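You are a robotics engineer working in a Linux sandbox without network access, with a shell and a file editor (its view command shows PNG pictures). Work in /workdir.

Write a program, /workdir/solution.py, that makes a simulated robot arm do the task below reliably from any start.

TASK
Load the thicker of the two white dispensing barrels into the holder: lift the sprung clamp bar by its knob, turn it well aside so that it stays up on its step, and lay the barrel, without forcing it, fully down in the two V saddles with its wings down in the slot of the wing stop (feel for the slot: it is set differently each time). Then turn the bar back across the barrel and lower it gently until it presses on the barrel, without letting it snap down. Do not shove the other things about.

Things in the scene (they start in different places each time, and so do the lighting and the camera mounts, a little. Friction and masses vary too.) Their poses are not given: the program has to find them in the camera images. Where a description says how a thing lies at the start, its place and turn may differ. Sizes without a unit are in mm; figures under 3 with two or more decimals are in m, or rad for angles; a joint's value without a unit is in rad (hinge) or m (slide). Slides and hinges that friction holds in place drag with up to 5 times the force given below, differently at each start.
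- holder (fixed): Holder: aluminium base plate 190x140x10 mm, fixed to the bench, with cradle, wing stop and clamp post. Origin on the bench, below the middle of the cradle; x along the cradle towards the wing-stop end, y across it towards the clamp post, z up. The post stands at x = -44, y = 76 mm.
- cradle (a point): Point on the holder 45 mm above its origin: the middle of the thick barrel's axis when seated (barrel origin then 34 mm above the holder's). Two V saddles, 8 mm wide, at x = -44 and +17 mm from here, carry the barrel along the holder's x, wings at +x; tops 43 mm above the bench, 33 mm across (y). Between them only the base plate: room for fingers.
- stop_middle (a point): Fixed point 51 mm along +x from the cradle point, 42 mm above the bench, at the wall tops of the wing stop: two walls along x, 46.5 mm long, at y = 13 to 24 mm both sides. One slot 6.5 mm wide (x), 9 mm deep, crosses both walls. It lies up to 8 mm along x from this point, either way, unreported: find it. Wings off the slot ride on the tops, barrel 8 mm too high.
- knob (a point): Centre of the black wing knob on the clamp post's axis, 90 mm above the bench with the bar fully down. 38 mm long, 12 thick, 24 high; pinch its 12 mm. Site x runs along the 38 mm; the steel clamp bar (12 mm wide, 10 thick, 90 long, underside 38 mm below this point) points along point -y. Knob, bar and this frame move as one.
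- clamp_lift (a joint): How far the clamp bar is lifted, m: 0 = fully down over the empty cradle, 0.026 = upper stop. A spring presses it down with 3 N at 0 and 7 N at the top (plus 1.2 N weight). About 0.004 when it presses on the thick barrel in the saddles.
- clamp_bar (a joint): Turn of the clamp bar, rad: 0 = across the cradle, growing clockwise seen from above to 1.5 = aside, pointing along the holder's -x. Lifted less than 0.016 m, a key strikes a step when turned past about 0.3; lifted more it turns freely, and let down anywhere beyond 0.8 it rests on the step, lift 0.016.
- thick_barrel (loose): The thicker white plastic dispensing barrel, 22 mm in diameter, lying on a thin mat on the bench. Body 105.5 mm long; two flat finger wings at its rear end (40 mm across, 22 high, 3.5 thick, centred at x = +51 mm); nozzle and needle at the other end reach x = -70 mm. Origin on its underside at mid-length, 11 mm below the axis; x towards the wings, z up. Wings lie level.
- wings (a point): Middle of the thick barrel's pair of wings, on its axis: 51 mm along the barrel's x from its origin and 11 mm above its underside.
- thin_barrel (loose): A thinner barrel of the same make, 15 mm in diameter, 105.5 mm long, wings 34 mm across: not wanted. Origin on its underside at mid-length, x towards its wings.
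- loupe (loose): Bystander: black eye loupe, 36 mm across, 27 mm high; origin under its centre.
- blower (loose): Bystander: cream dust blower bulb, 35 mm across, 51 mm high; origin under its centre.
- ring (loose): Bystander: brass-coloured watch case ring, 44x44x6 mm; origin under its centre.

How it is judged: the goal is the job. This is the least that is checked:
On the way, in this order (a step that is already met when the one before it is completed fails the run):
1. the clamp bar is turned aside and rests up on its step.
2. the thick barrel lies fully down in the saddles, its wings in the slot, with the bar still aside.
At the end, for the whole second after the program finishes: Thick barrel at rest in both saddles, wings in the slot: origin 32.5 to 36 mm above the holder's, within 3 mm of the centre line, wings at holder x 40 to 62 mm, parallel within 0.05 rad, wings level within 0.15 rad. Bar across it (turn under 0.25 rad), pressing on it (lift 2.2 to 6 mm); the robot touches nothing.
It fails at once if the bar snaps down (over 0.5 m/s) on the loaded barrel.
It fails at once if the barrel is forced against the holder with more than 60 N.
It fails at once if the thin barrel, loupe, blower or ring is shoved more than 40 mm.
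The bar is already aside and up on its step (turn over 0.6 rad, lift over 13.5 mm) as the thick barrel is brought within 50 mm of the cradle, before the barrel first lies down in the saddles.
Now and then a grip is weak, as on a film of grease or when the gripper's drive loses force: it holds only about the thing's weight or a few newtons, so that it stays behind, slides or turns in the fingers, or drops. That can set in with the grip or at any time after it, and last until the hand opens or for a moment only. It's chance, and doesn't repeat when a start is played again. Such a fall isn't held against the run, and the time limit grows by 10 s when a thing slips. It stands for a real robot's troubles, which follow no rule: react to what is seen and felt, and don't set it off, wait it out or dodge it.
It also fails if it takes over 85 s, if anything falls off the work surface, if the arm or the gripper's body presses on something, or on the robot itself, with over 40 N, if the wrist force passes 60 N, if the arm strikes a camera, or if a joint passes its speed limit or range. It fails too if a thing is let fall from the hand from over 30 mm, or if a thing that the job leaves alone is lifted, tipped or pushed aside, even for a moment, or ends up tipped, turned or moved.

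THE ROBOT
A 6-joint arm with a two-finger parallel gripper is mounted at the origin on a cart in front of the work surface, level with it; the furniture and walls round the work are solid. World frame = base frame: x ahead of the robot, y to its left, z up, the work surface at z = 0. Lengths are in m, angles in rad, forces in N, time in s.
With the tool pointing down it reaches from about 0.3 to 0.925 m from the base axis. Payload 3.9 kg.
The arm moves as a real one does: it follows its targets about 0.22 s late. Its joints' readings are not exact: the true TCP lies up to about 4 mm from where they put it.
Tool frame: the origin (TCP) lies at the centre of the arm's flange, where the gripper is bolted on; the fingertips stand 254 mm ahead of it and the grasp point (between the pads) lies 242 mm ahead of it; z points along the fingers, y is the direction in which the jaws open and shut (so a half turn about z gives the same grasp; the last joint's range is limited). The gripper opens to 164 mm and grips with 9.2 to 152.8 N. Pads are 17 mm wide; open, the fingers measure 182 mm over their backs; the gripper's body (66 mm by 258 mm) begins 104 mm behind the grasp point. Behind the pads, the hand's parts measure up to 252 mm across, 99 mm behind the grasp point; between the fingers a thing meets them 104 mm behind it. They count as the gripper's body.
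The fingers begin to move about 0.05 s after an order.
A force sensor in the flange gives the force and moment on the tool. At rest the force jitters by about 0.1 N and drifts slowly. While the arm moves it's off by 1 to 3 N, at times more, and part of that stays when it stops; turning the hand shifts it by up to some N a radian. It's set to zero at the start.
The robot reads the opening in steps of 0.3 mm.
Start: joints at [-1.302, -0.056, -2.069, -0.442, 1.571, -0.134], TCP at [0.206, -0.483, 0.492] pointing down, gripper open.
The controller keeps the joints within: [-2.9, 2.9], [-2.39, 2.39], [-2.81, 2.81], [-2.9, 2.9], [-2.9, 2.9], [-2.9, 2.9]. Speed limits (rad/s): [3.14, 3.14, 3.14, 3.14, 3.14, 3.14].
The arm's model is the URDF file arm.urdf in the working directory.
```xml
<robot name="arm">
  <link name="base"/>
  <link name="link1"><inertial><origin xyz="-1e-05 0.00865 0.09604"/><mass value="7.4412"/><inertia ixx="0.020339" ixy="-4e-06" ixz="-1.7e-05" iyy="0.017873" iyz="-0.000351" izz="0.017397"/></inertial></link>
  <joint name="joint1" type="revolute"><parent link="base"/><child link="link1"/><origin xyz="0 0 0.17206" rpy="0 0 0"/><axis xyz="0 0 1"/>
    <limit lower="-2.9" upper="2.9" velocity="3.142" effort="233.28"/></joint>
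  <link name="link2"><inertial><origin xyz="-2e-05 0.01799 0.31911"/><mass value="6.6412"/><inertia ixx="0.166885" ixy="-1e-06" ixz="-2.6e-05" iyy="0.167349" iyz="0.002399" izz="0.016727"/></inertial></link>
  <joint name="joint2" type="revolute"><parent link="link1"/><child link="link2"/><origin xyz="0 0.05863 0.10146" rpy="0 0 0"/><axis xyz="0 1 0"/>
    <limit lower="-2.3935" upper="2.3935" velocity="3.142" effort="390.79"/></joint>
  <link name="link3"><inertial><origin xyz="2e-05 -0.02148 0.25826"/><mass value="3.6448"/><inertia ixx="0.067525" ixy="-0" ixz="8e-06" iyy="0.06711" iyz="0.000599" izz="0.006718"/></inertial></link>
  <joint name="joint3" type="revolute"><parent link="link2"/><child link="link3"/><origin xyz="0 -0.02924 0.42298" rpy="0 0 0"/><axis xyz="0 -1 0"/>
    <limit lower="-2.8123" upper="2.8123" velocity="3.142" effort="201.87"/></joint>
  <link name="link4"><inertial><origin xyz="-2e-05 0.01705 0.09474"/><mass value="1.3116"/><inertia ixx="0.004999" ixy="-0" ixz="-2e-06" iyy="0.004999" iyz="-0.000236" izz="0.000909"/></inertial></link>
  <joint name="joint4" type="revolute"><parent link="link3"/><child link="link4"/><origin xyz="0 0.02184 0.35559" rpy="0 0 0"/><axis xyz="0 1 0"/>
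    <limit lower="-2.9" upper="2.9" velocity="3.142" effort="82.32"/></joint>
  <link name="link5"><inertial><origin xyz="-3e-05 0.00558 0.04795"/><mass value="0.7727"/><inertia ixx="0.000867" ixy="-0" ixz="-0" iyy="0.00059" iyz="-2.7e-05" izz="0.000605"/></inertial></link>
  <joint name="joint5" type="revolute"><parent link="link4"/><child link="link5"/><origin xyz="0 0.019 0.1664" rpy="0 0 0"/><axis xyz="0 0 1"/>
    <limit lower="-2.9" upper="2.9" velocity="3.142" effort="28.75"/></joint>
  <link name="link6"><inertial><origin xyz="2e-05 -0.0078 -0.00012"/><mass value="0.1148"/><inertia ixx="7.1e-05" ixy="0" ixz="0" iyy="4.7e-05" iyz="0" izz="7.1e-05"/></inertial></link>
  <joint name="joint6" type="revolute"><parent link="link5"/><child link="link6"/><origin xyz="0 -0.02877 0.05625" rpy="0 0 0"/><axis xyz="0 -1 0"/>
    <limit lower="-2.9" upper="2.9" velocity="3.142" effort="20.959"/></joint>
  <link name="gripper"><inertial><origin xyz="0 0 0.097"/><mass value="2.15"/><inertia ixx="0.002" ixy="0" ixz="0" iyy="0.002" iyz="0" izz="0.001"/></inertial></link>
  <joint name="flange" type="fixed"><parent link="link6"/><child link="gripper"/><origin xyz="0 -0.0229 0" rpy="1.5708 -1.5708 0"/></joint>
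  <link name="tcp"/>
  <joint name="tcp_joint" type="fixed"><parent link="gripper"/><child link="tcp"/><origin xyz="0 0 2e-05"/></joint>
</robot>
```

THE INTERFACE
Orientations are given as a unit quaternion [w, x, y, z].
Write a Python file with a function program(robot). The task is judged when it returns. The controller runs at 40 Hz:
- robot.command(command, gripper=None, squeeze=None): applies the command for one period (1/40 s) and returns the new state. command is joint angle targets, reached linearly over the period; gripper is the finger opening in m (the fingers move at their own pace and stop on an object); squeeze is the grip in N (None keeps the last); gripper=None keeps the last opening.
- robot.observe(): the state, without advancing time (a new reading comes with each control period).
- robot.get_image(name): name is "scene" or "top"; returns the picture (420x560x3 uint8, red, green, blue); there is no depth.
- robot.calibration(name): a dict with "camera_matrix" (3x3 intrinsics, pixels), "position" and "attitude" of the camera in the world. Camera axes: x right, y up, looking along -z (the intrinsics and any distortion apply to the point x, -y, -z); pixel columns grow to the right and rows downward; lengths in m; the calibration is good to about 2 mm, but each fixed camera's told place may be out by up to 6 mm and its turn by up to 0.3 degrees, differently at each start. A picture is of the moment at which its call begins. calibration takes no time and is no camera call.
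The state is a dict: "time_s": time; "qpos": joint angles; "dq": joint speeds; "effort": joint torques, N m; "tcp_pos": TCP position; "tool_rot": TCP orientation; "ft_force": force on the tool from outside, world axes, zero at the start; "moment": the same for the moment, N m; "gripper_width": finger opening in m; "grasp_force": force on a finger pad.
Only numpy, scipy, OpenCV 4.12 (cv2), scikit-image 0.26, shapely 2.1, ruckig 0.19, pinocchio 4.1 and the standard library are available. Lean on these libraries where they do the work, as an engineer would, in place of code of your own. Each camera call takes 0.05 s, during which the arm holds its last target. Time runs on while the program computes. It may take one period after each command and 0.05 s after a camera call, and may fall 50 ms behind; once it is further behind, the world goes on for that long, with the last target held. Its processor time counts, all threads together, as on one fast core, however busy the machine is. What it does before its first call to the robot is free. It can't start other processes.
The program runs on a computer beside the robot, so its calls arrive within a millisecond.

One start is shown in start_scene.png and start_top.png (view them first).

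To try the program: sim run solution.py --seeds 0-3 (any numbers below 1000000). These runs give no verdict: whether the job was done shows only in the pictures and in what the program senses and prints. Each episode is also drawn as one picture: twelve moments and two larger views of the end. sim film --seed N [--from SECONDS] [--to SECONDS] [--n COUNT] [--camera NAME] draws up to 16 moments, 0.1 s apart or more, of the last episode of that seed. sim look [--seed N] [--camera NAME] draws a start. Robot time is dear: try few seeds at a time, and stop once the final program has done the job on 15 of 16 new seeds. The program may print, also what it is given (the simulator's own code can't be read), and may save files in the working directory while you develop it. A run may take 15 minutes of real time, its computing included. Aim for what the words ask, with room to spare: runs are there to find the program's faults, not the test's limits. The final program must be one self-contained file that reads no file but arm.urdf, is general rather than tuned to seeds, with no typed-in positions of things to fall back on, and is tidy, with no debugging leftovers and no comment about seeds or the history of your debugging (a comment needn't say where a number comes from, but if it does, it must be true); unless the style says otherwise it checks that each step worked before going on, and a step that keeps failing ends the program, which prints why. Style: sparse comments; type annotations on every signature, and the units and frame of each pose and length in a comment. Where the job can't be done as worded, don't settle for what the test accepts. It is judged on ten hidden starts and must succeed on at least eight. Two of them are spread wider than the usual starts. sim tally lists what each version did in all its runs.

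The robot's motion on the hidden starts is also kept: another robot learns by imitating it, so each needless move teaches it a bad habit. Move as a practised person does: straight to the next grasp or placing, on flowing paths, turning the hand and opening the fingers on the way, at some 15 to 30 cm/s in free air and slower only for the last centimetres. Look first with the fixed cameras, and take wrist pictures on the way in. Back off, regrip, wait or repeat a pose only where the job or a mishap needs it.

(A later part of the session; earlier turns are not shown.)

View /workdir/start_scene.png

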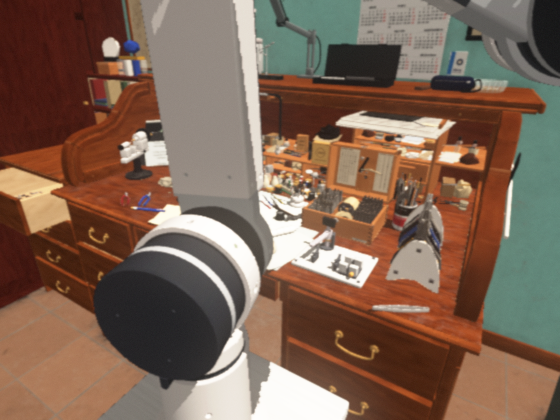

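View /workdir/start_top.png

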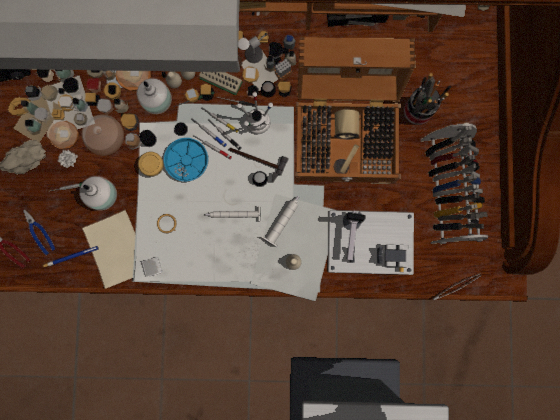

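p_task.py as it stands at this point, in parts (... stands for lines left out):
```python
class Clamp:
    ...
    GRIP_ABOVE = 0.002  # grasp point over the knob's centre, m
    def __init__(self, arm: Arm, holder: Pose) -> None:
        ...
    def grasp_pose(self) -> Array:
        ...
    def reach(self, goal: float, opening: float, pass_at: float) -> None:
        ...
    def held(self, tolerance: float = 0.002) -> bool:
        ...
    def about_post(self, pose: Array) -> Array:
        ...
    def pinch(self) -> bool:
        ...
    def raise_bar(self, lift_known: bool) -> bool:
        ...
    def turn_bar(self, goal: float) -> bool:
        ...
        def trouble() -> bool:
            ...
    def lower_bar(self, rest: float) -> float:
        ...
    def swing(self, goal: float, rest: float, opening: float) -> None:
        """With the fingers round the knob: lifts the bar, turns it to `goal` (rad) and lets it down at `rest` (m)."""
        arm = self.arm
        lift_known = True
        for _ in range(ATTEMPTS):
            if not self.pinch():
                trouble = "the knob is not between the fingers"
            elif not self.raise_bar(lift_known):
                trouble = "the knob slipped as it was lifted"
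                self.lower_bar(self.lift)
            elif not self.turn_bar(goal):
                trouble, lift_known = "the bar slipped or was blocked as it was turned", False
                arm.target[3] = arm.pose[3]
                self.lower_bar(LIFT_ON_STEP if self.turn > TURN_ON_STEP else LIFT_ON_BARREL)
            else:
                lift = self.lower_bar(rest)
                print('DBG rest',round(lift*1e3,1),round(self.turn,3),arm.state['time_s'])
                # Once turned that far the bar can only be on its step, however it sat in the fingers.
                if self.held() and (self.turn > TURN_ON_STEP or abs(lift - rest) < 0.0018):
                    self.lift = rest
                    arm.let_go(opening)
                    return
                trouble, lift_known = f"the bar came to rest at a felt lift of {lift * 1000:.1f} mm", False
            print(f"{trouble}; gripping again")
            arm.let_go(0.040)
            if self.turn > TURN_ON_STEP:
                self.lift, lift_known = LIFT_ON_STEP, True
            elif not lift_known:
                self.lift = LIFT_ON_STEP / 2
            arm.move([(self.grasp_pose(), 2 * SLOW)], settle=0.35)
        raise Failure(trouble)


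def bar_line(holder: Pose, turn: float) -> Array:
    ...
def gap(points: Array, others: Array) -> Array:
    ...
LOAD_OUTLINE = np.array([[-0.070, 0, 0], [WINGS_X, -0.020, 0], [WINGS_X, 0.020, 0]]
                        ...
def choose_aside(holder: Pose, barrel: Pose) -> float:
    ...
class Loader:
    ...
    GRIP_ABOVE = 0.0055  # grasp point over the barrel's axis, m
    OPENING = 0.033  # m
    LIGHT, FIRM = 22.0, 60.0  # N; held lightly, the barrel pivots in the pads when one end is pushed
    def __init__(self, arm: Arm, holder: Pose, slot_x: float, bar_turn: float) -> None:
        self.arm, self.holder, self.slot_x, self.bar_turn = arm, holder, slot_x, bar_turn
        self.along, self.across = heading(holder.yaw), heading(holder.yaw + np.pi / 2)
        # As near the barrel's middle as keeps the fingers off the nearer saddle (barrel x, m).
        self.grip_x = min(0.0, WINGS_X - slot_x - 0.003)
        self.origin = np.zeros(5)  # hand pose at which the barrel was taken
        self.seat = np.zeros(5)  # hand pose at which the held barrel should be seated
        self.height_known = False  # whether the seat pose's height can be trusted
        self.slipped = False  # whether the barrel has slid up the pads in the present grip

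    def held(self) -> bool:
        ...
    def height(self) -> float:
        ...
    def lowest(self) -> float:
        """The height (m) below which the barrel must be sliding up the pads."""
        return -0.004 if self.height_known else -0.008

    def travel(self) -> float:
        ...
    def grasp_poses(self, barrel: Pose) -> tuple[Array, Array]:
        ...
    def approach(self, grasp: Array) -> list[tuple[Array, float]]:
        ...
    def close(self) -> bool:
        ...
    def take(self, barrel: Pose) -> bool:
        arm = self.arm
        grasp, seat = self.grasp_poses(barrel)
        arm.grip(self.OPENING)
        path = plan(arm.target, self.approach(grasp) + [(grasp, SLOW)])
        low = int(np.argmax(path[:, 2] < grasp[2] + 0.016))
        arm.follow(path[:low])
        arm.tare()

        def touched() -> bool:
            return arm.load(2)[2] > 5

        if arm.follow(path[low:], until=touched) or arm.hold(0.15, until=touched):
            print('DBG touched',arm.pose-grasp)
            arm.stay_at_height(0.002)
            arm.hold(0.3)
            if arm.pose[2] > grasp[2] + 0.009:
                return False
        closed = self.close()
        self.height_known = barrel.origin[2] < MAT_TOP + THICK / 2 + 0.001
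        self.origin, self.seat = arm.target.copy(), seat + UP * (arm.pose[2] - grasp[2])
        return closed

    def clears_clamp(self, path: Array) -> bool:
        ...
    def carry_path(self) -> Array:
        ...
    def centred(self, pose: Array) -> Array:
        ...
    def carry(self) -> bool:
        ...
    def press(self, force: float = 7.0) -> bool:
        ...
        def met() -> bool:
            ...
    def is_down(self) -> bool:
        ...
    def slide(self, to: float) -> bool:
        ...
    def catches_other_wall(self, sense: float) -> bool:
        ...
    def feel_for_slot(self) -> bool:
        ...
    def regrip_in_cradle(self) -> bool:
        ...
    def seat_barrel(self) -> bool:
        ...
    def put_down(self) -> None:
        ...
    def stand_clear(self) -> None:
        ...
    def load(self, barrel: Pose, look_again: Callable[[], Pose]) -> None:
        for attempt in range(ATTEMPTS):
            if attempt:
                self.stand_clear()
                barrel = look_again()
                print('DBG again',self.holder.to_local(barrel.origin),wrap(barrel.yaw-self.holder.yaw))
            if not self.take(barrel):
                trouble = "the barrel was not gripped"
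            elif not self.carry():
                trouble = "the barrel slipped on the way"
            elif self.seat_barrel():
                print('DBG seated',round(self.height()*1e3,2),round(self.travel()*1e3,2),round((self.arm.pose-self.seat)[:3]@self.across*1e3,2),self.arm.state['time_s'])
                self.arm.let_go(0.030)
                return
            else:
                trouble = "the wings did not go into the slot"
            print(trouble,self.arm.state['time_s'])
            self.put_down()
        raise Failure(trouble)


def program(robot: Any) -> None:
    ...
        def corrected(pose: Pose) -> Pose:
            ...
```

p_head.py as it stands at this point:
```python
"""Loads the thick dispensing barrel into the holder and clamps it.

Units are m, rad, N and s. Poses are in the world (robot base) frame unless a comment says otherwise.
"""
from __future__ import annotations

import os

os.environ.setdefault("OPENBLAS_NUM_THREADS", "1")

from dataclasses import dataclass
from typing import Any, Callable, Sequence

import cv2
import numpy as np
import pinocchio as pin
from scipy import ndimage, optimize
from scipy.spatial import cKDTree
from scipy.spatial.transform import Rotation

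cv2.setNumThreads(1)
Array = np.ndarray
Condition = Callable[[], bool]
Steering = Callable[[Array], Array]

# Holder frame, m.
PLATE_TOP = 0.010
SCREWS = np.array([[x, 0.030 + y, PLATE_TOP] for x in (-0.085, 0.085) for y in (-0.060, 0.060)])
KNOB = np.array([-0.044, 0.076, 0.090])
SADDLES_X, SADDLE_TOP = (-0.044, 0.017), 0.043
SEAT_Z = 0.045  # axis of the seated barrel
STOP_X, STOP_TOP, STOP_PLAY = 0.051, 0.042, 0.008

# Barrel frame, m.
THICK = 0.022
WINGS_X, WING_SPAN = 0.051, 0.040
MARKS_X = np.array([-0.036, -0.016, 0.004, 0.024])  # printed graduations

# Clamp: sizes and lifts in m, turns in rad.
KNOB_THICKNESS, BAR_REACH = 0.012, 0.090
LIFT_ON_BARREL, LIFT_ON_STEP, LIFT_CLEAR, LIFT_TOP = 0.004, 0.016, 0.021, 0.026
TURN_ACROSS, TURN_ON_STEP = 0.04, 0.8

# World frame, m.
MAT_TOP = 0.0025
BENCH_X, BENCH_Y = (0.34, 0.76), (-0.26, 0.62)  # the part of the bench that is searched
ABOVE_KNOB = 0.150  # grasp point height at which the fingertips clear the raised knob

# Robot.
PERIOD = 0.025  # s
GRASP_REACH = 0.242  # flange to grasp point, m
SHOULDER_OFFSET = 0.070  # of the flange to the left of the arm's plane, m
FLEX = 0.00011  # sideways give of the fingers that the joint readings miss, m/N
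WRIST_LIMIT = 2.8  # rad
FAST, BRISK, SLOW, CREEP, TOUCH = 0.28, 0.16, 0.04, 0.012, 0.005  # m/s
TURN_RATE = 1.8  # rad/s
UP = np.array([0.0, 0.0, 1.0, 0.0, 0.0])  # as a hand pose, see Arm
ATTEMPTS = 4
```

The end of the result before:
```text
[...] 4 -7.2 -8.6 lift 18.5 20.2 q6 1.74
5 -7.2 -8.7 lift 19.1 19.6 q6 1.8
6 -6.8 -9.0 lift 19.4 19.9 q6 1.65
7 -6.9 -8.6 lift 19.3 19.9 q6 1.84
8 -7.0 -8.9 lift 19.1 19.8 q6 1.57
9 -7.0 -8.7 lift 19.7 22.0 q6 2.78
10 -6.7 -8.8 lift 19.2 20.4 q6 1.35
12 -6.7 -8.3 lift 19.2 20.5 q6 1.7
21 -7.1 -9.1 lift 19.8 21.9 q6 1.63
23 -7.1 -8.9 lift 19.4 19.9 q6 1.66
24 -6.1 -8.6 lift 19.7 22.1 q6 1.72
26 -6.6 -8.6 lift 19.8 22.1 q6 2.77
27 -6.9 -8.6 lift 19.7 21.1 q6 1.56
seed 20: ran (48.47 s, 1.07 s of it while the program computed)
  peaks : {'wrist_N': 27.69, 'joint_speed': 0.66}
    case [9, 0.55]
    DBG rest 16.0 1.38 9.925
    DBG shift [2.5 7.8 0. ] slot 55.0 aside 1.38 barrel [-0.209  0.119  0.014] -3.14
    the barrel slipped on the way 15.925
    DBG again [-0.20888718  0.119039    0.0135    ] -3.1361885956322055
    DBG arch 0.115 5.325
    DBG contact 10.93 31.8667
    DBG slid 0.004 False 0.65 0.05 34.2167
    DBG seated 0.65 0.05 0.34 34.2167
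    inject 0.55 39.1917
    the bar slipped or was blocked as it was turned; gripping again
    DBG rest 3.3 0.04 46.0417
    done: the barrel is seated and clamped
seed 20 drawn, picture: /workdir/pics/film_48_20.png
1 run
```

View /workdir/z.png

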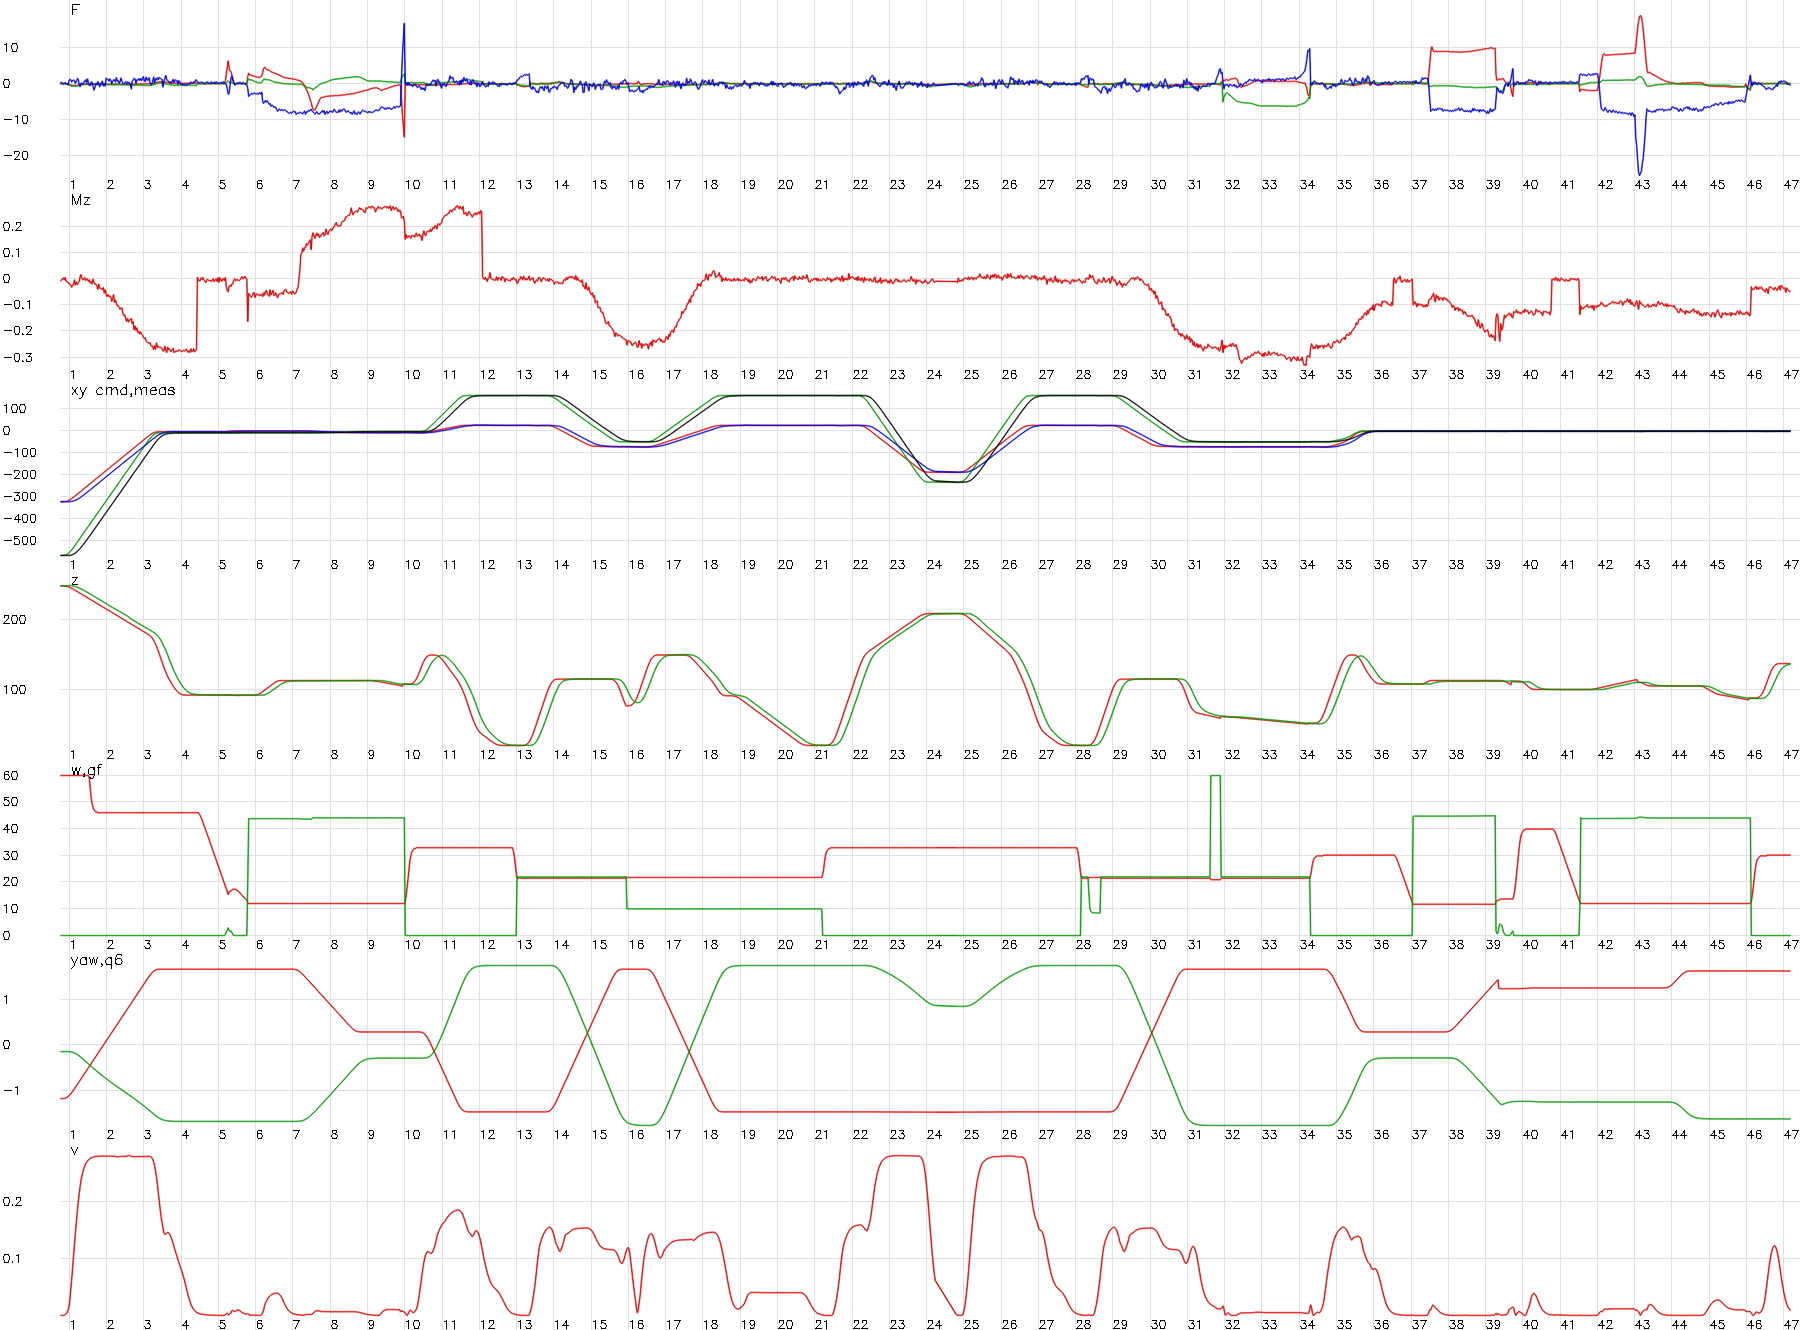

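```bash
cd /workdir; cat p_head.py p_vis.py p_arm.py p_task.py | grep -v "print('DBG" > solution.py; python - <<'E'
s=open('solution.py').read()
def sub(a,b):
    global s;assert a in s,a;s=s.replace(a,b)
sub("0.004, 0.016, 0.021, 0.026","0.004, 0.016, 0.022, 0.026")
sub("            print(trouble,self.arm.state['time_s'])\n","            print(trouble)\n")
sub("                    self.lift = rest\n","                    print(f\"the bar rests at turn {self.turn:.2f} rad, felt lift {lift * 1000:.1f} mm\")\n                    self.lift = rest\n")
sub("                self.arm.let_go(0.030)\n                return\n","                print(f\"the wings are in the slot, felt {self.height() * 1000:+.1f} mm from the expected height\")\n                self.arm.let_go(0.030)\n                return\n")
sub("        height_known" ,"        height_known") if False else None
open('solution.py','w').write(s)
E
awk 'length>120{print FILENAME": "FNR}' solution.py; cat solution.py
```

View /workdir/pics/film_48_20.png

```text
"""Loads the thick dispensing barrel into the holder and clamps it.

Units are m, rad, N and s. Poses are in the world (robot base) frame unless a comment says otherwise.
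"""
from __future__ import annotations

import os

os.environ.setdefault("OPENBLAS_NUM_THREADS", "1")

from dataclasses import dataclass
from typing import Any, Callable, Sequence

import cv2
import numpy as np
import pinocchio as pin
from scipy import ndimage, optimize
from scipy.spatial import cKDTree
from scipy.spatial.transform import Rotation

cv2.setNumThreads(1)
Array = np.ndarray
Condition = Callable[[], bool]
Steering = Callable[[Array], Array]

# Holder frame, m.
PLATE_TOP = 0.010
SCREWS = np.array([[x, 0.030 + y, PLATE_TOP] for x in (-0.085, 0.085) for y in (-0.060, 0.060)])
KNOB = np.array([-0.044, 0.076, 0.090])
SADDLES_X, SADDLE_TOP = (-0.044, 0.017), 0.043
SEAT_Z = 0.045  # axis of the seated barrel
STOP_X, STOP_TOP, STOP_PLAY = 0.051, 0.042, 0.008

# Barrel frame, m.
THICK = 0.022
WINGS_X, WING_SPAN = 0.051, 0.040
MARKS_X = np.array([-0.036, -0.016, 0.004, 0.024])  # printed graduations

# Clamp: sizes and lifts in m, turns in rad.
KNOB_THICKNESS, BAR_REACH = 0.012, 0.090
LIFT_ON_BARREL, LIFT_ON_STEP, LIFT_CLEAR, LIFT_TOP = 0.004, 0.016, 0.022, 0.026
TURN_ACROSS, TURN_ON_STEP = 0.04, 0.8

# World frame, m.
MAT_TOP = 0.0025
BENCH_X, BENCH_Y = (0.34, 0.76), (-0.26, 0.62)  # the part of the bench that is searched
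ABOVE_KNOB = 0.150  # grasp point height at which the fingertips clear the raised knob

# Robot.
PERIOD = 0.025  # s
GRASP_REACH = 0.242  # flange to grasp point, m
SHOULDER_OFFSET = 0.070  # of the flange to the left of the arm's plane, m
FLEX = 0.00011  # sideways give of the fingers that the joint readings miss, m/N
WRIST_LIMIT = 2.8  # rad
FAST, BRISK, SLOW, CREEP, TOUCH = 0.28, 0.16, 0.04, 0.012, 0.005  # m/s
TURN_RATE = 1.8  # rad/s
UP = np.array([0.0, 0.0, 1.0, 0.0, 0.0])  # as a hand pose, see Arm
ATTEMPTS = 4


class Failure(Exception):
    """A step could not be done."""


def wrap(angle: float, period: float = 2 * np.pi) -> float:
    return (angle + period / 2) % period - period / 2


def heading(angle: float) -> Array:
    return np.array([np.cos(angle), np.sin(angle), 0.0])


@dataclass
class Pose:
    """An upright frame: origin in m and turn about z in rad, in the world."""
    origin: Array
    yaw: float

    def to_world(self, local: Sequence[float] | Array) -> Array:
        c, s = np.cos(self.yaw), np.sin(self.yaw)
        return np.asarray(local) @ np.array([[c, s, 0], [-s, c, 0], [0, 0, 1]]) + self.origin

    def to_local(self, world: Array) -> Array:
        return Pose(np.zeros(3), -self.yaw).to_world(world - self.origin)


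def grid(xs: Sequence[float] | Array, ys: Sequence[float] | Array, z: float) -> Array:
    x, y = np.meshgrid(xs, ys, indexing="ij")
    return np.stack([x, y, np.full_like(x, z)], axis=-1)


class View:
    """A calibrated picture that is read at world points (m)."""

    def __init__(self, frames: list[Array], calibration: dict[str, Any]) -> None:
        self.rgb = np.mean(frames, axis=0, dtype=np.float32)
        self.grey = np.log(self.rgb.mean(axis=2) + 10)
        self.position = np.asarray(calibration["position"])
        attitude = Rotation.from_quat(calibration["attitude"], scalar_first=True).as_matrix()
        self.projection = np.asarray(calibration["camera_matrix"]) @ np.diag([1, -1, -1]) @ attitude.T

    def read(self, points: Array, image: Array | None = None) -> Array:
        image = self.grey if image is None else image
        rays = (points - self.position) @ self.projection.T
        pixels = (rays[..., :2] / rays[..., 2:]).astype(np.float32).reshape(-1, points.shape[-2], 2)
        values = cv2.remap(image, pixels, None, cv2.INTER_CUBIC, borderMode=cv2.BORDER_REPLICATE)
        return values.reshape(points.shape[:-1] + image.shape[2:])


def holder_likeness(view: View, pose: Pose) -> float:
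    """Correlation of the picture with the holder's light and dark parts, leaving out the bar."""
    dark = np.vstack([grid(np.linspace(0.042, 0.060, 4), [-0.006, 0, 0.006], 0.015).reshape(-1, 3),
                      grid([0.017], np.linspace(-0.012, 0.012, 4), 0.038).reshape(-1, 3),
                      KNOB + grid([-0.004, 0, 0.004], [-0.003, 0.003], 0.012).reshape(-1, 3), SCREWS])
    light = np.vstack([grid(np.linspace(0.0, 0.085, 5), [0.040, 0.060, 0.078], PLATE_TOP).reshape(-1, 3),
                       grid([-0.085, -0.072, -0.012], np.linspace(-0.018, 0.040, 4), PLATE_TOP).reshape(-1, 3),
                       grid(np.linspace(-0.070, 0.010, 5), [-0.033], PLATE_TOP).reshape(-1, 3)])
    values = view.read(pose.to_world(np.vstack([dark, light])))
    return float(np.corrcoef(values, np.r_[np.zeros(len(dark)), np.ones(len(light))])[0, 1])


def find_holder(view: View) -> Pose:
    """Locates the holder by the four dark screws in the corners of its plate."""
    step = 0.001
    points = grid(np.arange(*BENCH_X, step), np.arange(*BENCH_Y, step), PLATE_TOP)
    grey = view.read(points)
    ring = cv2.getStructuringElement(cv2.MORPH_ELLIPSE, (13, 13))
    spots = cv2.GaussianBlur(cv2.morphologyEx(grey, cv2.MORPH_BLACKHAT, ring), (0, 0), 2.0)
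    spots = spots - cv2.GaussianBlur(spots, (0, 0), 4.0)
    on_light = cv2.dilate(grey, ring) > np.percentile(grey, 95) - 0.8
    peaks = points[(spots == cv2.dilate(spots, ring)) & (spots > 0.06) & on_light][:, :2] @ [1, 1j]
    model = SCREWS[:, :2] @ [1, 1j]
    tree = cKDTree(np.c_[peaks.real, peaks.imag])
    candidates = []
    for a, b in ((0, 2), (1, 3)):
        side = model[b] - model[a]
        i, j = np.nonzero(np.abs(np.abs(peaks[None] - peaks[:, None]) - abs(side)) < 0.003)
        turn = np.exp(1j * np.angle((peaks[j] - peaks[i]) / side))
        origin = (peaks[i] + peaks[j] - turn * (model[a] + model[b])) / 2
        corners = origin[:, None] + turn[:, None] * model
        matched = (tree.query(np.stack([corners.real, corners.imag], axis=-1))[0] < 0.003).sum(axis=1) >= 3
        candidates += [Pose(np.array([o.real, o.imag, 0]), float(np.angle(t)))
                       for o, t in zip(origin[matched], turn[matched])]
    scores = [holder_likeness(view, pose) for pose in candidates]
    if not scores or max(scores) < 0.55:
        raise Failure("the holder is not to be seen")
    best = candidates[int(np.argmax(scores))]

    def misfit(p: Array) -> float:
        at = Pose(best.origin + [p[0] * step, p[1] * step, 0], best.yaw + p[2] * 0.01).to_world(SCREWS)
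        return -ndimage.map_coordinates(spots, ((at - points[0, 0])[:, :2] / step).T, prefilter=False).sum()

    p = optimize.minimize(misfit, np.zeros(3), method="Nelder-Mead",
                          options={"initial_simplex": np.vstack([np.zeros(3), np.eye(3)]), "xatol": 0.03}).x
    return Pose(best.origin + [p[0] * step, p[1] * step, 0], best.yaw + p[2] * 0.01)


def guess_slot(view: View, holder: Pose) -> float:
    """Where to try the slot first (holder x, m): the dark gap in the two light wall tops."""
    xs = STOP_X + np.arange(-STOP_PLAY, STOP_PLAY + 1e-4, 0.00025)
    ys = [-0.021, -0.0185, -0.016, 0.016, 0.0185, 0.021]

    def tops(shift: float) -> Array:
        return view.read(holder.to_world(grid(xs + shift, ys, STOP_TOP))).mean(axis=1)

    gap = sum(tops(s) for s in (-0.0065, -0.005, 0.005, 0.0065)) / 4 - sum(tops(s) for s in (-0.002, 0, 0.002)) / 3
    return float(xs[np.argmax(gap)])


def strip_candidates(view: View, axis_z: float, count: int) -> list[Pose]:
    """Places where a barrel-long white strip has a darker rim along both sides."""
    step = 0.0015
    middle = np.array([np.mean(BENCH_X), np.mean(BENCH_Y), axis_z])
    points = grid(np.arange(*BENCH_X, step), np.arange(*BENCH_Y, step), axis_z)
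    grey = view.read(points)
    darkest = view.read(points, np.log(view.rgb.min(axis=2) + 10))
    white = ((darkest > np.percentile(darkest, 95) - 0.8) & (darkest > grey - 0.15)).astype(np.float32)
    found = []
    for yaw in np.arange(0, np.pi, np.pi / 48):
        c, s = np.cos(yaw), np.sin(yaw)
        extent = np.array([abs(c) * np.ptp(BENCH_X) + abs(s) * np.ptp(BENCH_Y),
                           abs(s) * np.ptp(BENCH_X) + abs(c) * np.ptp(BENCH_Y)])
        frame = Pose(Pose(middle, yaw).to_world(np.r_[-extent / 2, 0]), yaw)
        corner = (frame.origin - points[0, 0]) / step
        warp = np.array([[c, s, corner[1]], [-s, c, corner[0]]])
        g, w = (cv2.warpAffine(image, warp, (int(extent[1] / step), int(extent[0] / step)),
                               flags=cv2.INTER_LINEAR | cv2.WARP_INVERSE_MAP) for image in (grey, white))
        g = cv2.blur(g, (1, 5))
        inside = cv2.blur(w, (5, 61))
        for half in (5, 7):
            sides = [cv2.blur(np.clip(np.roll(g, k * (half - 3), 1) - np.roll(g, k * half, 1), -0.1, 0.15), (1, 61))
                     for k in (-1, 1)]
            score = np.minimum(*sides) * inside ** 2
            for _ in range(2):
                _, value, _, (col, row) = cv2.minMaxLoc(score)
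                found.append((value, Pose(frame.to_world([row * step, col * step, 0]), yaw)))
                cv2.circle(score, (col, row), 15, 0, -1)
    kept: list[Pose] = []
    for _, pose in sorted(found, key=lambda item: -item[0]):
        if len(kept) < count and all(np.any(np.abs(k.to_local(pose.origin))[:2] > [0.05, 0.012]) for k in kept):
            kept.append(pose)
    return kept


def barrel_likeness(view: View, frame: Pose, shifts: Array) -> Array:
    """Scores the thick barrel at axis frame `frame` moved by each row of `shifts` (its x, y in m, turn in rad)."""
    r = THICK / 2

    def shade(xs: Sequence[float] | Array, ys: Sequence[float] | Array, z: float = 0.0) -> Array:
        local = grid(xs, ys, z)
        moved = np.broadcast_to(local, (len(shifts),) + local.shape).copy()
        dx, dy, turn = shifts.T[:, :, None, None]
        moved[..., 0] += dx - turn * local[..., 1]
        moved[..., 1] += dy + turn * local[..., 0]
        return view.read(frame.to_world(moved).reshape(len(shifts), -1, 3)).reshape(moved.shape[:-1])

    def soft(contrast: Array, scale: float) -> Array:
        return np.tanh(contrast / scale)

    body = shade(np.linspace(-0.047, 0.045, 24), r * np.array([-1, -0.6, -0.3, 0, 0.3, 0.6, 1]))
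    body = body.reshape(-1, 4, 6, 7).mean(axis=2)
    rims = soft(body[..., 2:5].mean(axis=2, keepdims=True) - body[..., [0, 6]], 0.2).mean(axis=1)
    rim = (rims.mean(axis=1) + rims.min(axis=1)) / 2
    # A round body only darkens towards its rims.
    inner_dip = np.maximum(np.diff(body[..., 3:]).max(axis=2), np.diff(body[..., 3::-1]).max(axis=2))
    flawed = soft(np.maximum(inner_dip - 0.02, 0), 0.15).mean(axis=1)
    bands = []
    for side in (-0.65, 0.0, 0.65):
        band = shade((MARKS_X[:, None] + [-0.0035, 0, 0.0035]).ravel(), (side + np.array([-0.2, 0, 0.2])) * r,
                     r * np.sqrt(1 - side ** 2)).mean(axis=2).reshape(-1, len(MARKS_X), 3)
        bands.append(soft(np.minimum(band[..., 0], band[..., 2]) - band[..., 1], 0.07).mean(axis=1))
    marks = 0.7 * np.mean(bands, axis=0) + 0.3 * np.min(bands, axis=0)
    across = np.linspace(r + 0.003, WING_SPAN / 2 - 0.001, 4)
    wings = shade(WINGS_X + np.linspace(-0.0035, 0.0035, 5), np.r_[-across, across])
    wings = soft(np.ptp(wings.reshape(-1, 5, 2, 4).mean(axis=3), axis=1), 0.12)
    wings = (wings.mean(axis=1) + 2 * wings.min(axis=1)) / 3
    # The body's light top ends at the nozzle, where the darker needle sticks out.
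    needle = shade(np.linspace(-0.068, -0.062, 4), [-0.0015, 0, 0.0015]).mean(axis=(1, 2))
    needle = soft(body[..., 3].mean(axis=1) - needle, 0.15)
    uneven = soft(np.ptp(body[..., 3], axis=1), 0.4)
    return 1.6 * rim + 2.5 * marks + 1.3 * wings + 0.6 * needle - 0.7 * uneven - flawed


def fit_barrel(view: View, strip: Pose, floor: float) -> tuple[float, Pose]:
    """Best score and axis frame of the thick barrel near a strip, lying on a surface at height `floor` (m)."""
    axis_z = floor + THICK / 2
    sight = strip.origin - view.position
    start = view.position + sight * (axis_z - view.position[2]) / sight[2]
    fits = []
    for yaw in (strip.yaw, strip.yaw + np.pi):
        pose = Pose(start, yaw)
        for reach, counts in (((0, 0.005, 0.06), (1, 7, 5)), ((0.024, 0, 0), (41, 1, 1)),
                              ((0, 0.003, 0.04), (1, 5, 5)), ((0.020, 0, 0), (3, 1, 1)),
                              ((0.001, 0.001, 0.015), (3, 3, 3)), ((0.001, 0, 0), (9, 1, 1))):
            axes = [np.linspace(-a, a, n) for a, n in zip(reach, counts)]
            shifts = np.stack(np.meshgrid(*axes), axis=-1).reshape(-1, 3)
            scores = barrel_likeness(view, pose, shifts)
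            dx, dy, turn = shifts[np.argmax(scores)]
            pose = Pose(pose.to_world([dx, dy, 0]), pose.yaw + turn)
        fits.append((float(scores.max()), pose))
    return max(fits, key=lambda fit: fit[0])


def support_height(holder: Pose, barrel: Pose) -> float:
    """Height of the middle of a barrel's underside (m) where it lies: on the mat, the plate or the cradle."""
    x, y, _ = holder.to_local(barrel.to_world(grid(np.linspace(-0.052, 0.052, 36), [0], 0)[:, 0])).T
    heights = np.where((np.abs(x) < 0.091) & (np.abs(y - 0.030) < 0.066), PLATE_TOP, MAT_TOP)
    on_saddle = (np.abs(x[:, None] - SADDLES_X).min(axis=1) < 0.006) & (np.abs(y) < 0.018)
    on_stop = (np.abs(x - STOP_X) < 0.025) & (np.abs(y) < 0.026)
    cradle = np.minimum(SEAT_Z - THICK / 2 + 2 * np.maximum(np.abs(y) - 0.004, 0), SADDLE_TOP)
    heights = np.where(on_saddle | on_stop, cradle, heights)
    return float(heights.reshape(2, -1).max(axis=1).mean())


def find_barrel(view: View, holder: Pose, ignore: Sequence[Pose] = ()) -> tuple[Pose, list[Pose]]:
    """Axis frame of the thick barrel, x towards its wings, and the frames of the things that resemble it."""
    fits = []
    for strip in strip_candidates(view, MAT_TOP + THICK / 2, 8):
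        score, pose = fit_barrel(view, strip, MAT_TOP)
        floor = support_height(holder, pose)
        if floor > MAT_TOP:
            score, pose = fit_barrel(view, strip, floor)
        known = any(np.all(np.abs(other.to_local(pose.origin)) < [0.030, 0.006, 0.003])
                    and abs(wrap(other.yaw - pose.yaw, np.pi)) < 0.15 for other in ignore)
        if not known:
            fits.append((score, pose))
    fits.sort(key=lambda fit: -fit[0])
    if not fits or fits[0][0] < 3.5:
        raise Failure("the thick barrel is not to be seen")
    best = fits[0][1]
    return best, [pose for _, pose in fits[1:] if np.linalg.norm(pose.origin - best.origin) > 0.025]


def hand_pose(point: Array, yaw: float, lean: float = 0.0) -> Array:
    return np.r_[point, yaw, lean]


def at_height(pose: Array, z: float) -> Array:
    return pose + UP * (z - pose[2])


def plan(start: Array, legs: Sequence[tuple[Array, float]], blend: float = 0.45,
         turn_rate: float = TURN_RATE) -> Array:
    """Hand poses, one a period, through (pose, speed in m/s) legs with corners rounded over `blend` s."""
< truncated lines 305-554 >
... * 1000:.1f} mm", False
            print(f"{trouble}; gripping again")
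            arm.let_go(0.040)
            if self.turn > TURN_ON_STEP:
                self.lift, lift_known = LIFT_ON_STEP, True
            elif not lift_known:
                self.lift = LIFT_ON_STEP / 2
            arm.move([(self.grasp_pose(), 2 * SLOW)], settle=0.35)
        raise Failure(trouble)


def bar_line(holder: Pose, turn: float) -> Array:
    """World points (m) along the clamp bar, from the post outwards."""
    along = np.linspace(0, BAR_REACH, 10)[:, None] * [-np.sin(turn), -np.cos(turn), 0]
    return holder.to_world(KNOB + along)


def gap(points: Array, others: Array) -> Array:
    """Least distance seen from above between each set of points (..., n, 3) and `others` (m, 3), m."""
    return np.linalg.norm(points[..., None, :2] - others[:, :2], axis=-1).min(axis=(-1, -2))


# Outline of the barrel with the open fingers round it, barrel frame, m.
LOAD_OUTLINE = np.array([[-0.070, 0, 0], [WINGS_X, -0.020, 0], [WINGS_X, 0.020, 0]]
                        + [[x, y, 0] for x in np.linspace(-0.052, 0.052, 9) for y in (-0.011, 0.011)]
                        + [[x, y, 0] for x in (-0.020, -0.005, 0.010) for y in (-0.026, 0.026)])


def choose_aside(holder: Pose, barrel: Pose) -> float:
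    """The widest turn of the bar (rad) that leaves room to lift the barrel."""
    outline = barrel.to_world(LOAD_OUTLINE)
    return float(max(np.linspace(1.38, 1.02, 7), key=lambda turn: min(gap(outline, bar_line(holder, turn)), 0.020)))


class Loader:
    """Takes the barrel from where it lies and seats it in the holder."""

    GRIP_ABOVE = 0.0055  # grasp point over the barrel's axis, m
    OPENING = 0.033  # m
    LIGHT, FIRM = 22.0, 60.0  # N; held lightly, the barrel pivots in the pads when one end is pushed

    def __init__(self, arm: Arm, holder: Pose, slot_x: float, bar_turn: float) -> None:
        self.arm, self.holder, self.slot_x, self.bar_turn = arm, holder, slot_x, bar_turn
        self.along, self.across = heading(holder.yaw), heading(holder.yaw + np.pi / 2)
        # As near the barrel's middle as keeps the fingers off the nearer saddle (barrel x, m).
        self.grip_x = min(0.0, WINGS_X - slot_x - 0.003)
        self.origin = np.zeros(5)  # hand pose at which the barrel was taken
        self.seat = np.zeros(5)  # hand pose at which the held barrel should be seated
        self.height_known = False  # whether the seat pose's height can be trusted
        self.slipped = False  # whether the barrel has slid up the pads in the present grip

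    def held(self) -> bool:
        return abs(self.arm.width - THICK) < 0.003

    def height(self) -> float:
        """How far the hand is above the seat pose, m."""
        return float(self.arm.pose[2] - self.seat[2])

    def lowest(self) -> float:
        """The height (m) below which the barrel must be sliding up the pads."""
        return -0.004 if self.height_known else -0.008

    def travel(self) -> float:
        """How far the hand is from the seat pose along the holder's x, m."""
        return float((self.arm.pose - self.seat)[:3] @ self.along)

    def grasp_poses(self, barrel: Pose) -> tuple[Array, Array]:
        """Hand poses for taking and for seating the barrel, with the least turning."""
        take = barrel.to_world([self.grip_x, 0, self.GRIP_ABOVE])
        seat = self.holder.to_world([self.slot_x - WINGS_X + self.grip_x, 0, SEAT_Z + self.GRIP_ABOVE])
        swing = wrap(self.holder.yaw - barrel.yaw)
        now = self.arm.target[3]
        yaw, swing = min(((yaw, s) for yaw in half_turns(barrel.yaw) for s in swing + 2 * np.pi * np.arange(-1, 2)
                          if wrist_fits(take, yaw) and wrist_fits(seat, yaw + s)),
                         key=lambda way: abs(way[0] - now) + abs(way[1]) + abs(way[0] + way[1] - now))
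        # The hand's long body comes down to the height of the raised knob: lean it away if they would meet.
        knob = Pose(take, yaw).to_local(self.holder.to_world(KNOB))
        meets = abs(knob[0]) < 0.060 and abs(knob[1]) < 0.155 and take[2] < 0.035
        lean = 0.12 * np.sign(knob[1]) * meets
        return tuple(hand_pose(point - heading(a + np.pi / 2) * lean * self.GRIP_ABOVE, a, lean)
                     for point, a in ((take, yaw), (seat, yaw + swing)))

    def approach(self, grasp: Array) -> list[tuple[Array, float]]:
        """Legs down to just over a grasp, keeping high until the knob is passed."""
        start = at_height(self.arm.target, max(self.arm.target[2], ABOVE_KNOB))
        way = (grasp - start)[:2]
        length = max(np.linalg.norm(way), 1e-3)
        share = np.clip(((self.holder.to_world(KNOB)[:2] - start[:2]) @ way / length + 0.06) / length, 0, 1)
        return [(start, BRISK), (at_height(start + share * (grasp - start), ABOVE_KNOB), FAST),
                (at_height(grasp, 0.105), FAST), (grasp + UP * 0.022, BRISK)]

    def close(self) -> bool:
        self.slipped = False
        self.arm.grip(0.0, self.LIGHT)
        self.arm.hold(0.6, until=lambda: self.arm.width < THICK + 0.001)
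        self.arm.hold(0.1)
        return self.held()

    def take(self, barrel: Pose) -> bool:
        arm = self.arm
        grasp, seat = self.grasp_poses(barrel)
        arm.grip(self.OPENING)
        path = plan(arm.target, self.approach(grasp) + [(grasp, SLOW)])
        low = int(np.argmax(path[:, 2] < grasp[2] + 0.016))
        arm.follow(path[:low])
        arm.tare()

        def touched() -> bool:
            return arm.load(2)[2] > 5

        if arm.follow(path[low:], until=touched) or arm.hold(0.15, until=touched):
            arm.stay_at_height(0.002)
            arm.hold(0.3)
            if arm.pose[2] > grasp[2] + 0.009:
                return False
        closed = self.close()
        self.height_known = barrel.origin[2] < MAT_TOP + THICK / 2 + 0.001
        self.origin, self.seat = arm.target.copy(), seat + UP * (arm.pose[2] - grasp[2])
        return closed

    def clears_clamp(self, path: Array) -> bool:
        bar = bar_line(self.holder, self.bar_turn)
        outline = LOAD_OUTLINE - [self.grip_x, 0, 0]
        swept = np.array([Pose(p[:3], p[3] - self.seat[3] + self.holder.yaw).to_world(outline) for p in path])
        underside = path[:, 2] - self.GRIP_ABOVE - THICK / 2
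        return not np.any((gap(swept, bar) < 0.016) & (underside < 0.090) & (underside > 0.035)
                          | (gap(swept, bar[:1]) < 0.032) & (underside < 0.128))

    def carry_path(self) -> Array:
        """The lowest and straightest arch into the cradle that clears the bystanders, the bar and the knob."""
        start, hover = self.arm.target, self.seat + UP * 0.017
        descent = [(hover, BRISK), (self.seat + UP * 0.002, CREEP), (self.seat - UP * 0.003, TOUCH)]
        for height in (0.092, 0.115, 0.155):
            # Shares of the way across the cradle and of the turn that are done by six tenths of the way along it.
            for sideways, turned in ((0.6, 0.6), (0.6, 1.0), (0.9, 0.6), (0.9, 1.0)):
                via = start + (hover - start) * [0.6, 0.6, 0, turned, 0]
                via[:3] += self.across * (sideways - 0.6) * ((hover - start)[:3] @ self.across)
                legs = [(at_height(start, height), BRISK), (at_height(via, height), FAST),
                        (at_height(hover, height), FAST)]
                if self.clears_clamp(plan(start, legs + descent[:1])[::3]):
                    return plan(start, legs + descent)
        return plan(start, legs + descent)

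    def centred(self, pose: Array) -> Array:
        """Steers a pose so that the saddles may push the barrel onto the centre line."""
        push = self.arm.load(2)[:3] @ self.across
        shift = (self.arm.target - pose)[:3] @ self.across + 0.0005 * push * PERIOD
        return pose + hand_pose(self.across * shift, 0)

    def carry(self) -> bool:
        """Carries the barrel over and lowers it until it touches. False if it is lost or fouls on the way."""
        arm = self.arm
        path = self.carry_path()
        creep = len(path) - int(np.argmax(path[::-1, 2] > self.seat[2] + 0.011))
        if arm.follow(path[:creep], until=lambda: not self.held() or np.linalg.norm(arm.load()[:3]) > 14):
            arm.target = at_height(arm.target, max(arm.target[2], arm.pose[2]))
            return False
        arm.zero[:2] += arm.load(8)[:2]
        arm.zero[2] += np.clip(arm.load(8)[2], -3, 3)
        arm.grip(0.0, self.FIRM)
        arm.follow(path[creep:], until=lambda: arm.load()[2] > 3 or not self.held(), steer=self.centred)
        arm.stay_at_height(-0.0003)
        return self.held()

    def press(self, force: float = 7.0) -> bool:
        """Lowers the hand until it feels `force` (N). False if nothing resists: the barrel slides in the pads."""
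        arm = self.arm

        def met() -> bool:
            return arm.load(2)[2] > force

        resisted = met() or arm.move([(at_height(arm.target, self.seat[2] + self.lowest()), TOUCH)],
                                     until=met, steer=self.centred, blend=0.15)
        arm.stay_at_height(-0.0002)
        self.slipped |= not resisted
        return resisted and self.held()

    def is_down(self) -> bool:
        return self.height_known and -0.0025 < self.height() < 0.001

    def slide(self, to: float) -> bool:
        """Slides the barrel under light pressure to travel `to` (m), or until it sinks. True if the wings catch."""
        arm = self.arm
        sense = np.sign(to - self.travel())
        caught = False
        for _ in range(round(4 / PERIOD)):
            load = arm.load()[:3]
            caught = bool(-sense * load @ self.along > 8)
            self.slipped |= self.height() < self.lowest()
            if caught or self.is_down() or sense * (to - self.travel()) < 0 or self.slipped or not self.held():
                break
            velocity = sense * 0.006 * self.along + [0, 0, 0.001 * np.clip(load[2] - 5, -5, 6)]
            arm.step(self.centred(arm.target + hand_pose(velocity * PERIOD, 0)))
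        arm.target[:3] += self.along * ((arm.pose - arm.target)[:3] @ self.along - sense * 0.0012 * caught)
        return caught

    def catches_other_wall(self, sense: float) -> bool:
        """Whether the wings also catch a short way off along `sense` (+1 or -1); if so, centres them."""
        first = self.travel()
        if not self.slide(first + sense * 0.006):
            return False
        middle = self.arm.target.copy()
        middle[:3] += self.along * ((first + self.travel()) / 2 - (middle - self.seat)[:3] @ self.along)
        self.arm.move([(middle, CREEP)], blend=0.2)
        return self.press()

    def feel_for_slot(self) -> bool:
        """From first touch, works the wings into the slot. Being in shows by the height, or else by its walls."""
        if self.is_down() and self.press() and self.is_down():
            return True
        self.arm.grip(0.0, self.LIGHT)
        if self.slipped or not self.press():
            return False
        for to in (0.004, -0.004, 0.007, -0.008):
            caught = self.slide(to)
            if (caught or self.is_down()) and self.press():
                if self.is_down() or (caught and self.catches_other_wall(-np.sign(to))):
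                    return True
            if self.slipped or not self.held():
                break
        return False

    def regrip_in_cradle(self) -> bool:
        """Takes a fresh grip on a barrel that lies in the saddles."""
        arm = self.arm
        if not self.held() or self.height() > 0.010:
            return False
        print("the barrel slides in the fingers; gripping again")
        self.height_known = False
        arm.let_go(0.030)
        arm.move([(at_height(arm.target, self.seat[2] + 0.003), SLOW)], blend=0.2)
        arm.tare()
        return self.close()

    def seat_barrel(self) -> bool:
        for _ in range(2):
            if self.feel_for_slot():
                return True
            if not (self.slipped and self.regrip_in_cradle()):
                return False
        return self.feel_for_slot()

    def put_down(self) -> None:
        """Frees the hand. A barrel still held aloft is first laid back where it was taken."""
        arm = self.arm
        if self.held() and self.height() > 0.010:
            arm.grip(0.0, 10.0)
            arm.move(self.approach(self.origin + UP * 0.05), settle=0)
            arm.move([(self.origin, SLOW)], until=lambda: arm.load()[2] > 12 or not self.held())
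            arm.stay_at_height()
        arm.let_go(self.OPENING)

    def stand_clear(self) -> None:
        """Takes the arm out of the top camera's view of the mat and the holder."""
        arm = self.arm
        point = np.array([BENCH_X[0], self.holder.origin[1] - 0.18, 0.21])
        yaw = min((yaw for yaw in half_turns(self.holder.yaw) if wrist_fits(point, yaw)),
                  key=lambda yaw: abs(yaw - arm.target[3]))
        arm.move([(at_height(arm.target, ABOVE_KNOB), BRISK), (hand_pose(point, yaw), FAST)], settle=0.1)

    def load(self, barrel: Pose, look_again: Callable[[], Pose]) -> None:
        for attempt in range(ATTEMPTS):
            if attempt:
                self.stand_clear()
                barrel = look_again()
            if not self.take(barrel):
                trouble = "the barrel was not gripped"
            elif not self.carry():
                trouble = "the barrel slipped on the way"
            elif self.seat_barrel():
                print(f"the wings are in the slot, felt {self.height() * 1000:+.1f} mm from the expected height")
                self.arm.let_go(0.030)
                return
            else:
                trouble = "the wings did not go into the slot"
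            print(trouble)
            self.put_down()
        raise Failure(trouble)


def program(robot: Any) -> None:
    arm = Arm(robot)
    try:
        view = arm.look()
        seen = find_holder(view)
        slot_x = guess_slot(view, seen)
        barrel, lookalikes = find_barrel(view, seen)
        aside = choose_aside(seen, barrel)

        clamp = Clamp(arm, seen)
        clamp.reach(aside, opening=0.046, pass_at=0.175)
        clamp.swing(aside, LIFT_ON_STEP, opening=Loader.OPENING)

        # Where the post was felt tells how far the camera's world is off the arm's.
        offset = np.r_[clamp.post - clamp.seen, 0]

        def corrected(pose: Pose) -> Pose:
            return Pose(pose.origin + offset, pose.yaw)

        loader = Loader(arm, corrected(seen), slot_x, clamp.turn)
        loader.load(corrected(barrel), lambda: corrected(find_barrel(arm.look(), seen, lookalikes)[0]))

        clamp.reach(TURN_ACROSS, opening=0.030, pass_at=ABOVE_KNOB)
        clamp.swing(TURN_ACROSS, LIFT_ON_BARREL, opening=0.030)
        arm.move([(arm.target + UP * 0.05, BRISK)])
        print("done: the barrel is seated and clamped")
    except Failure as failure:
        print(f"stopped: {failure}")
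```

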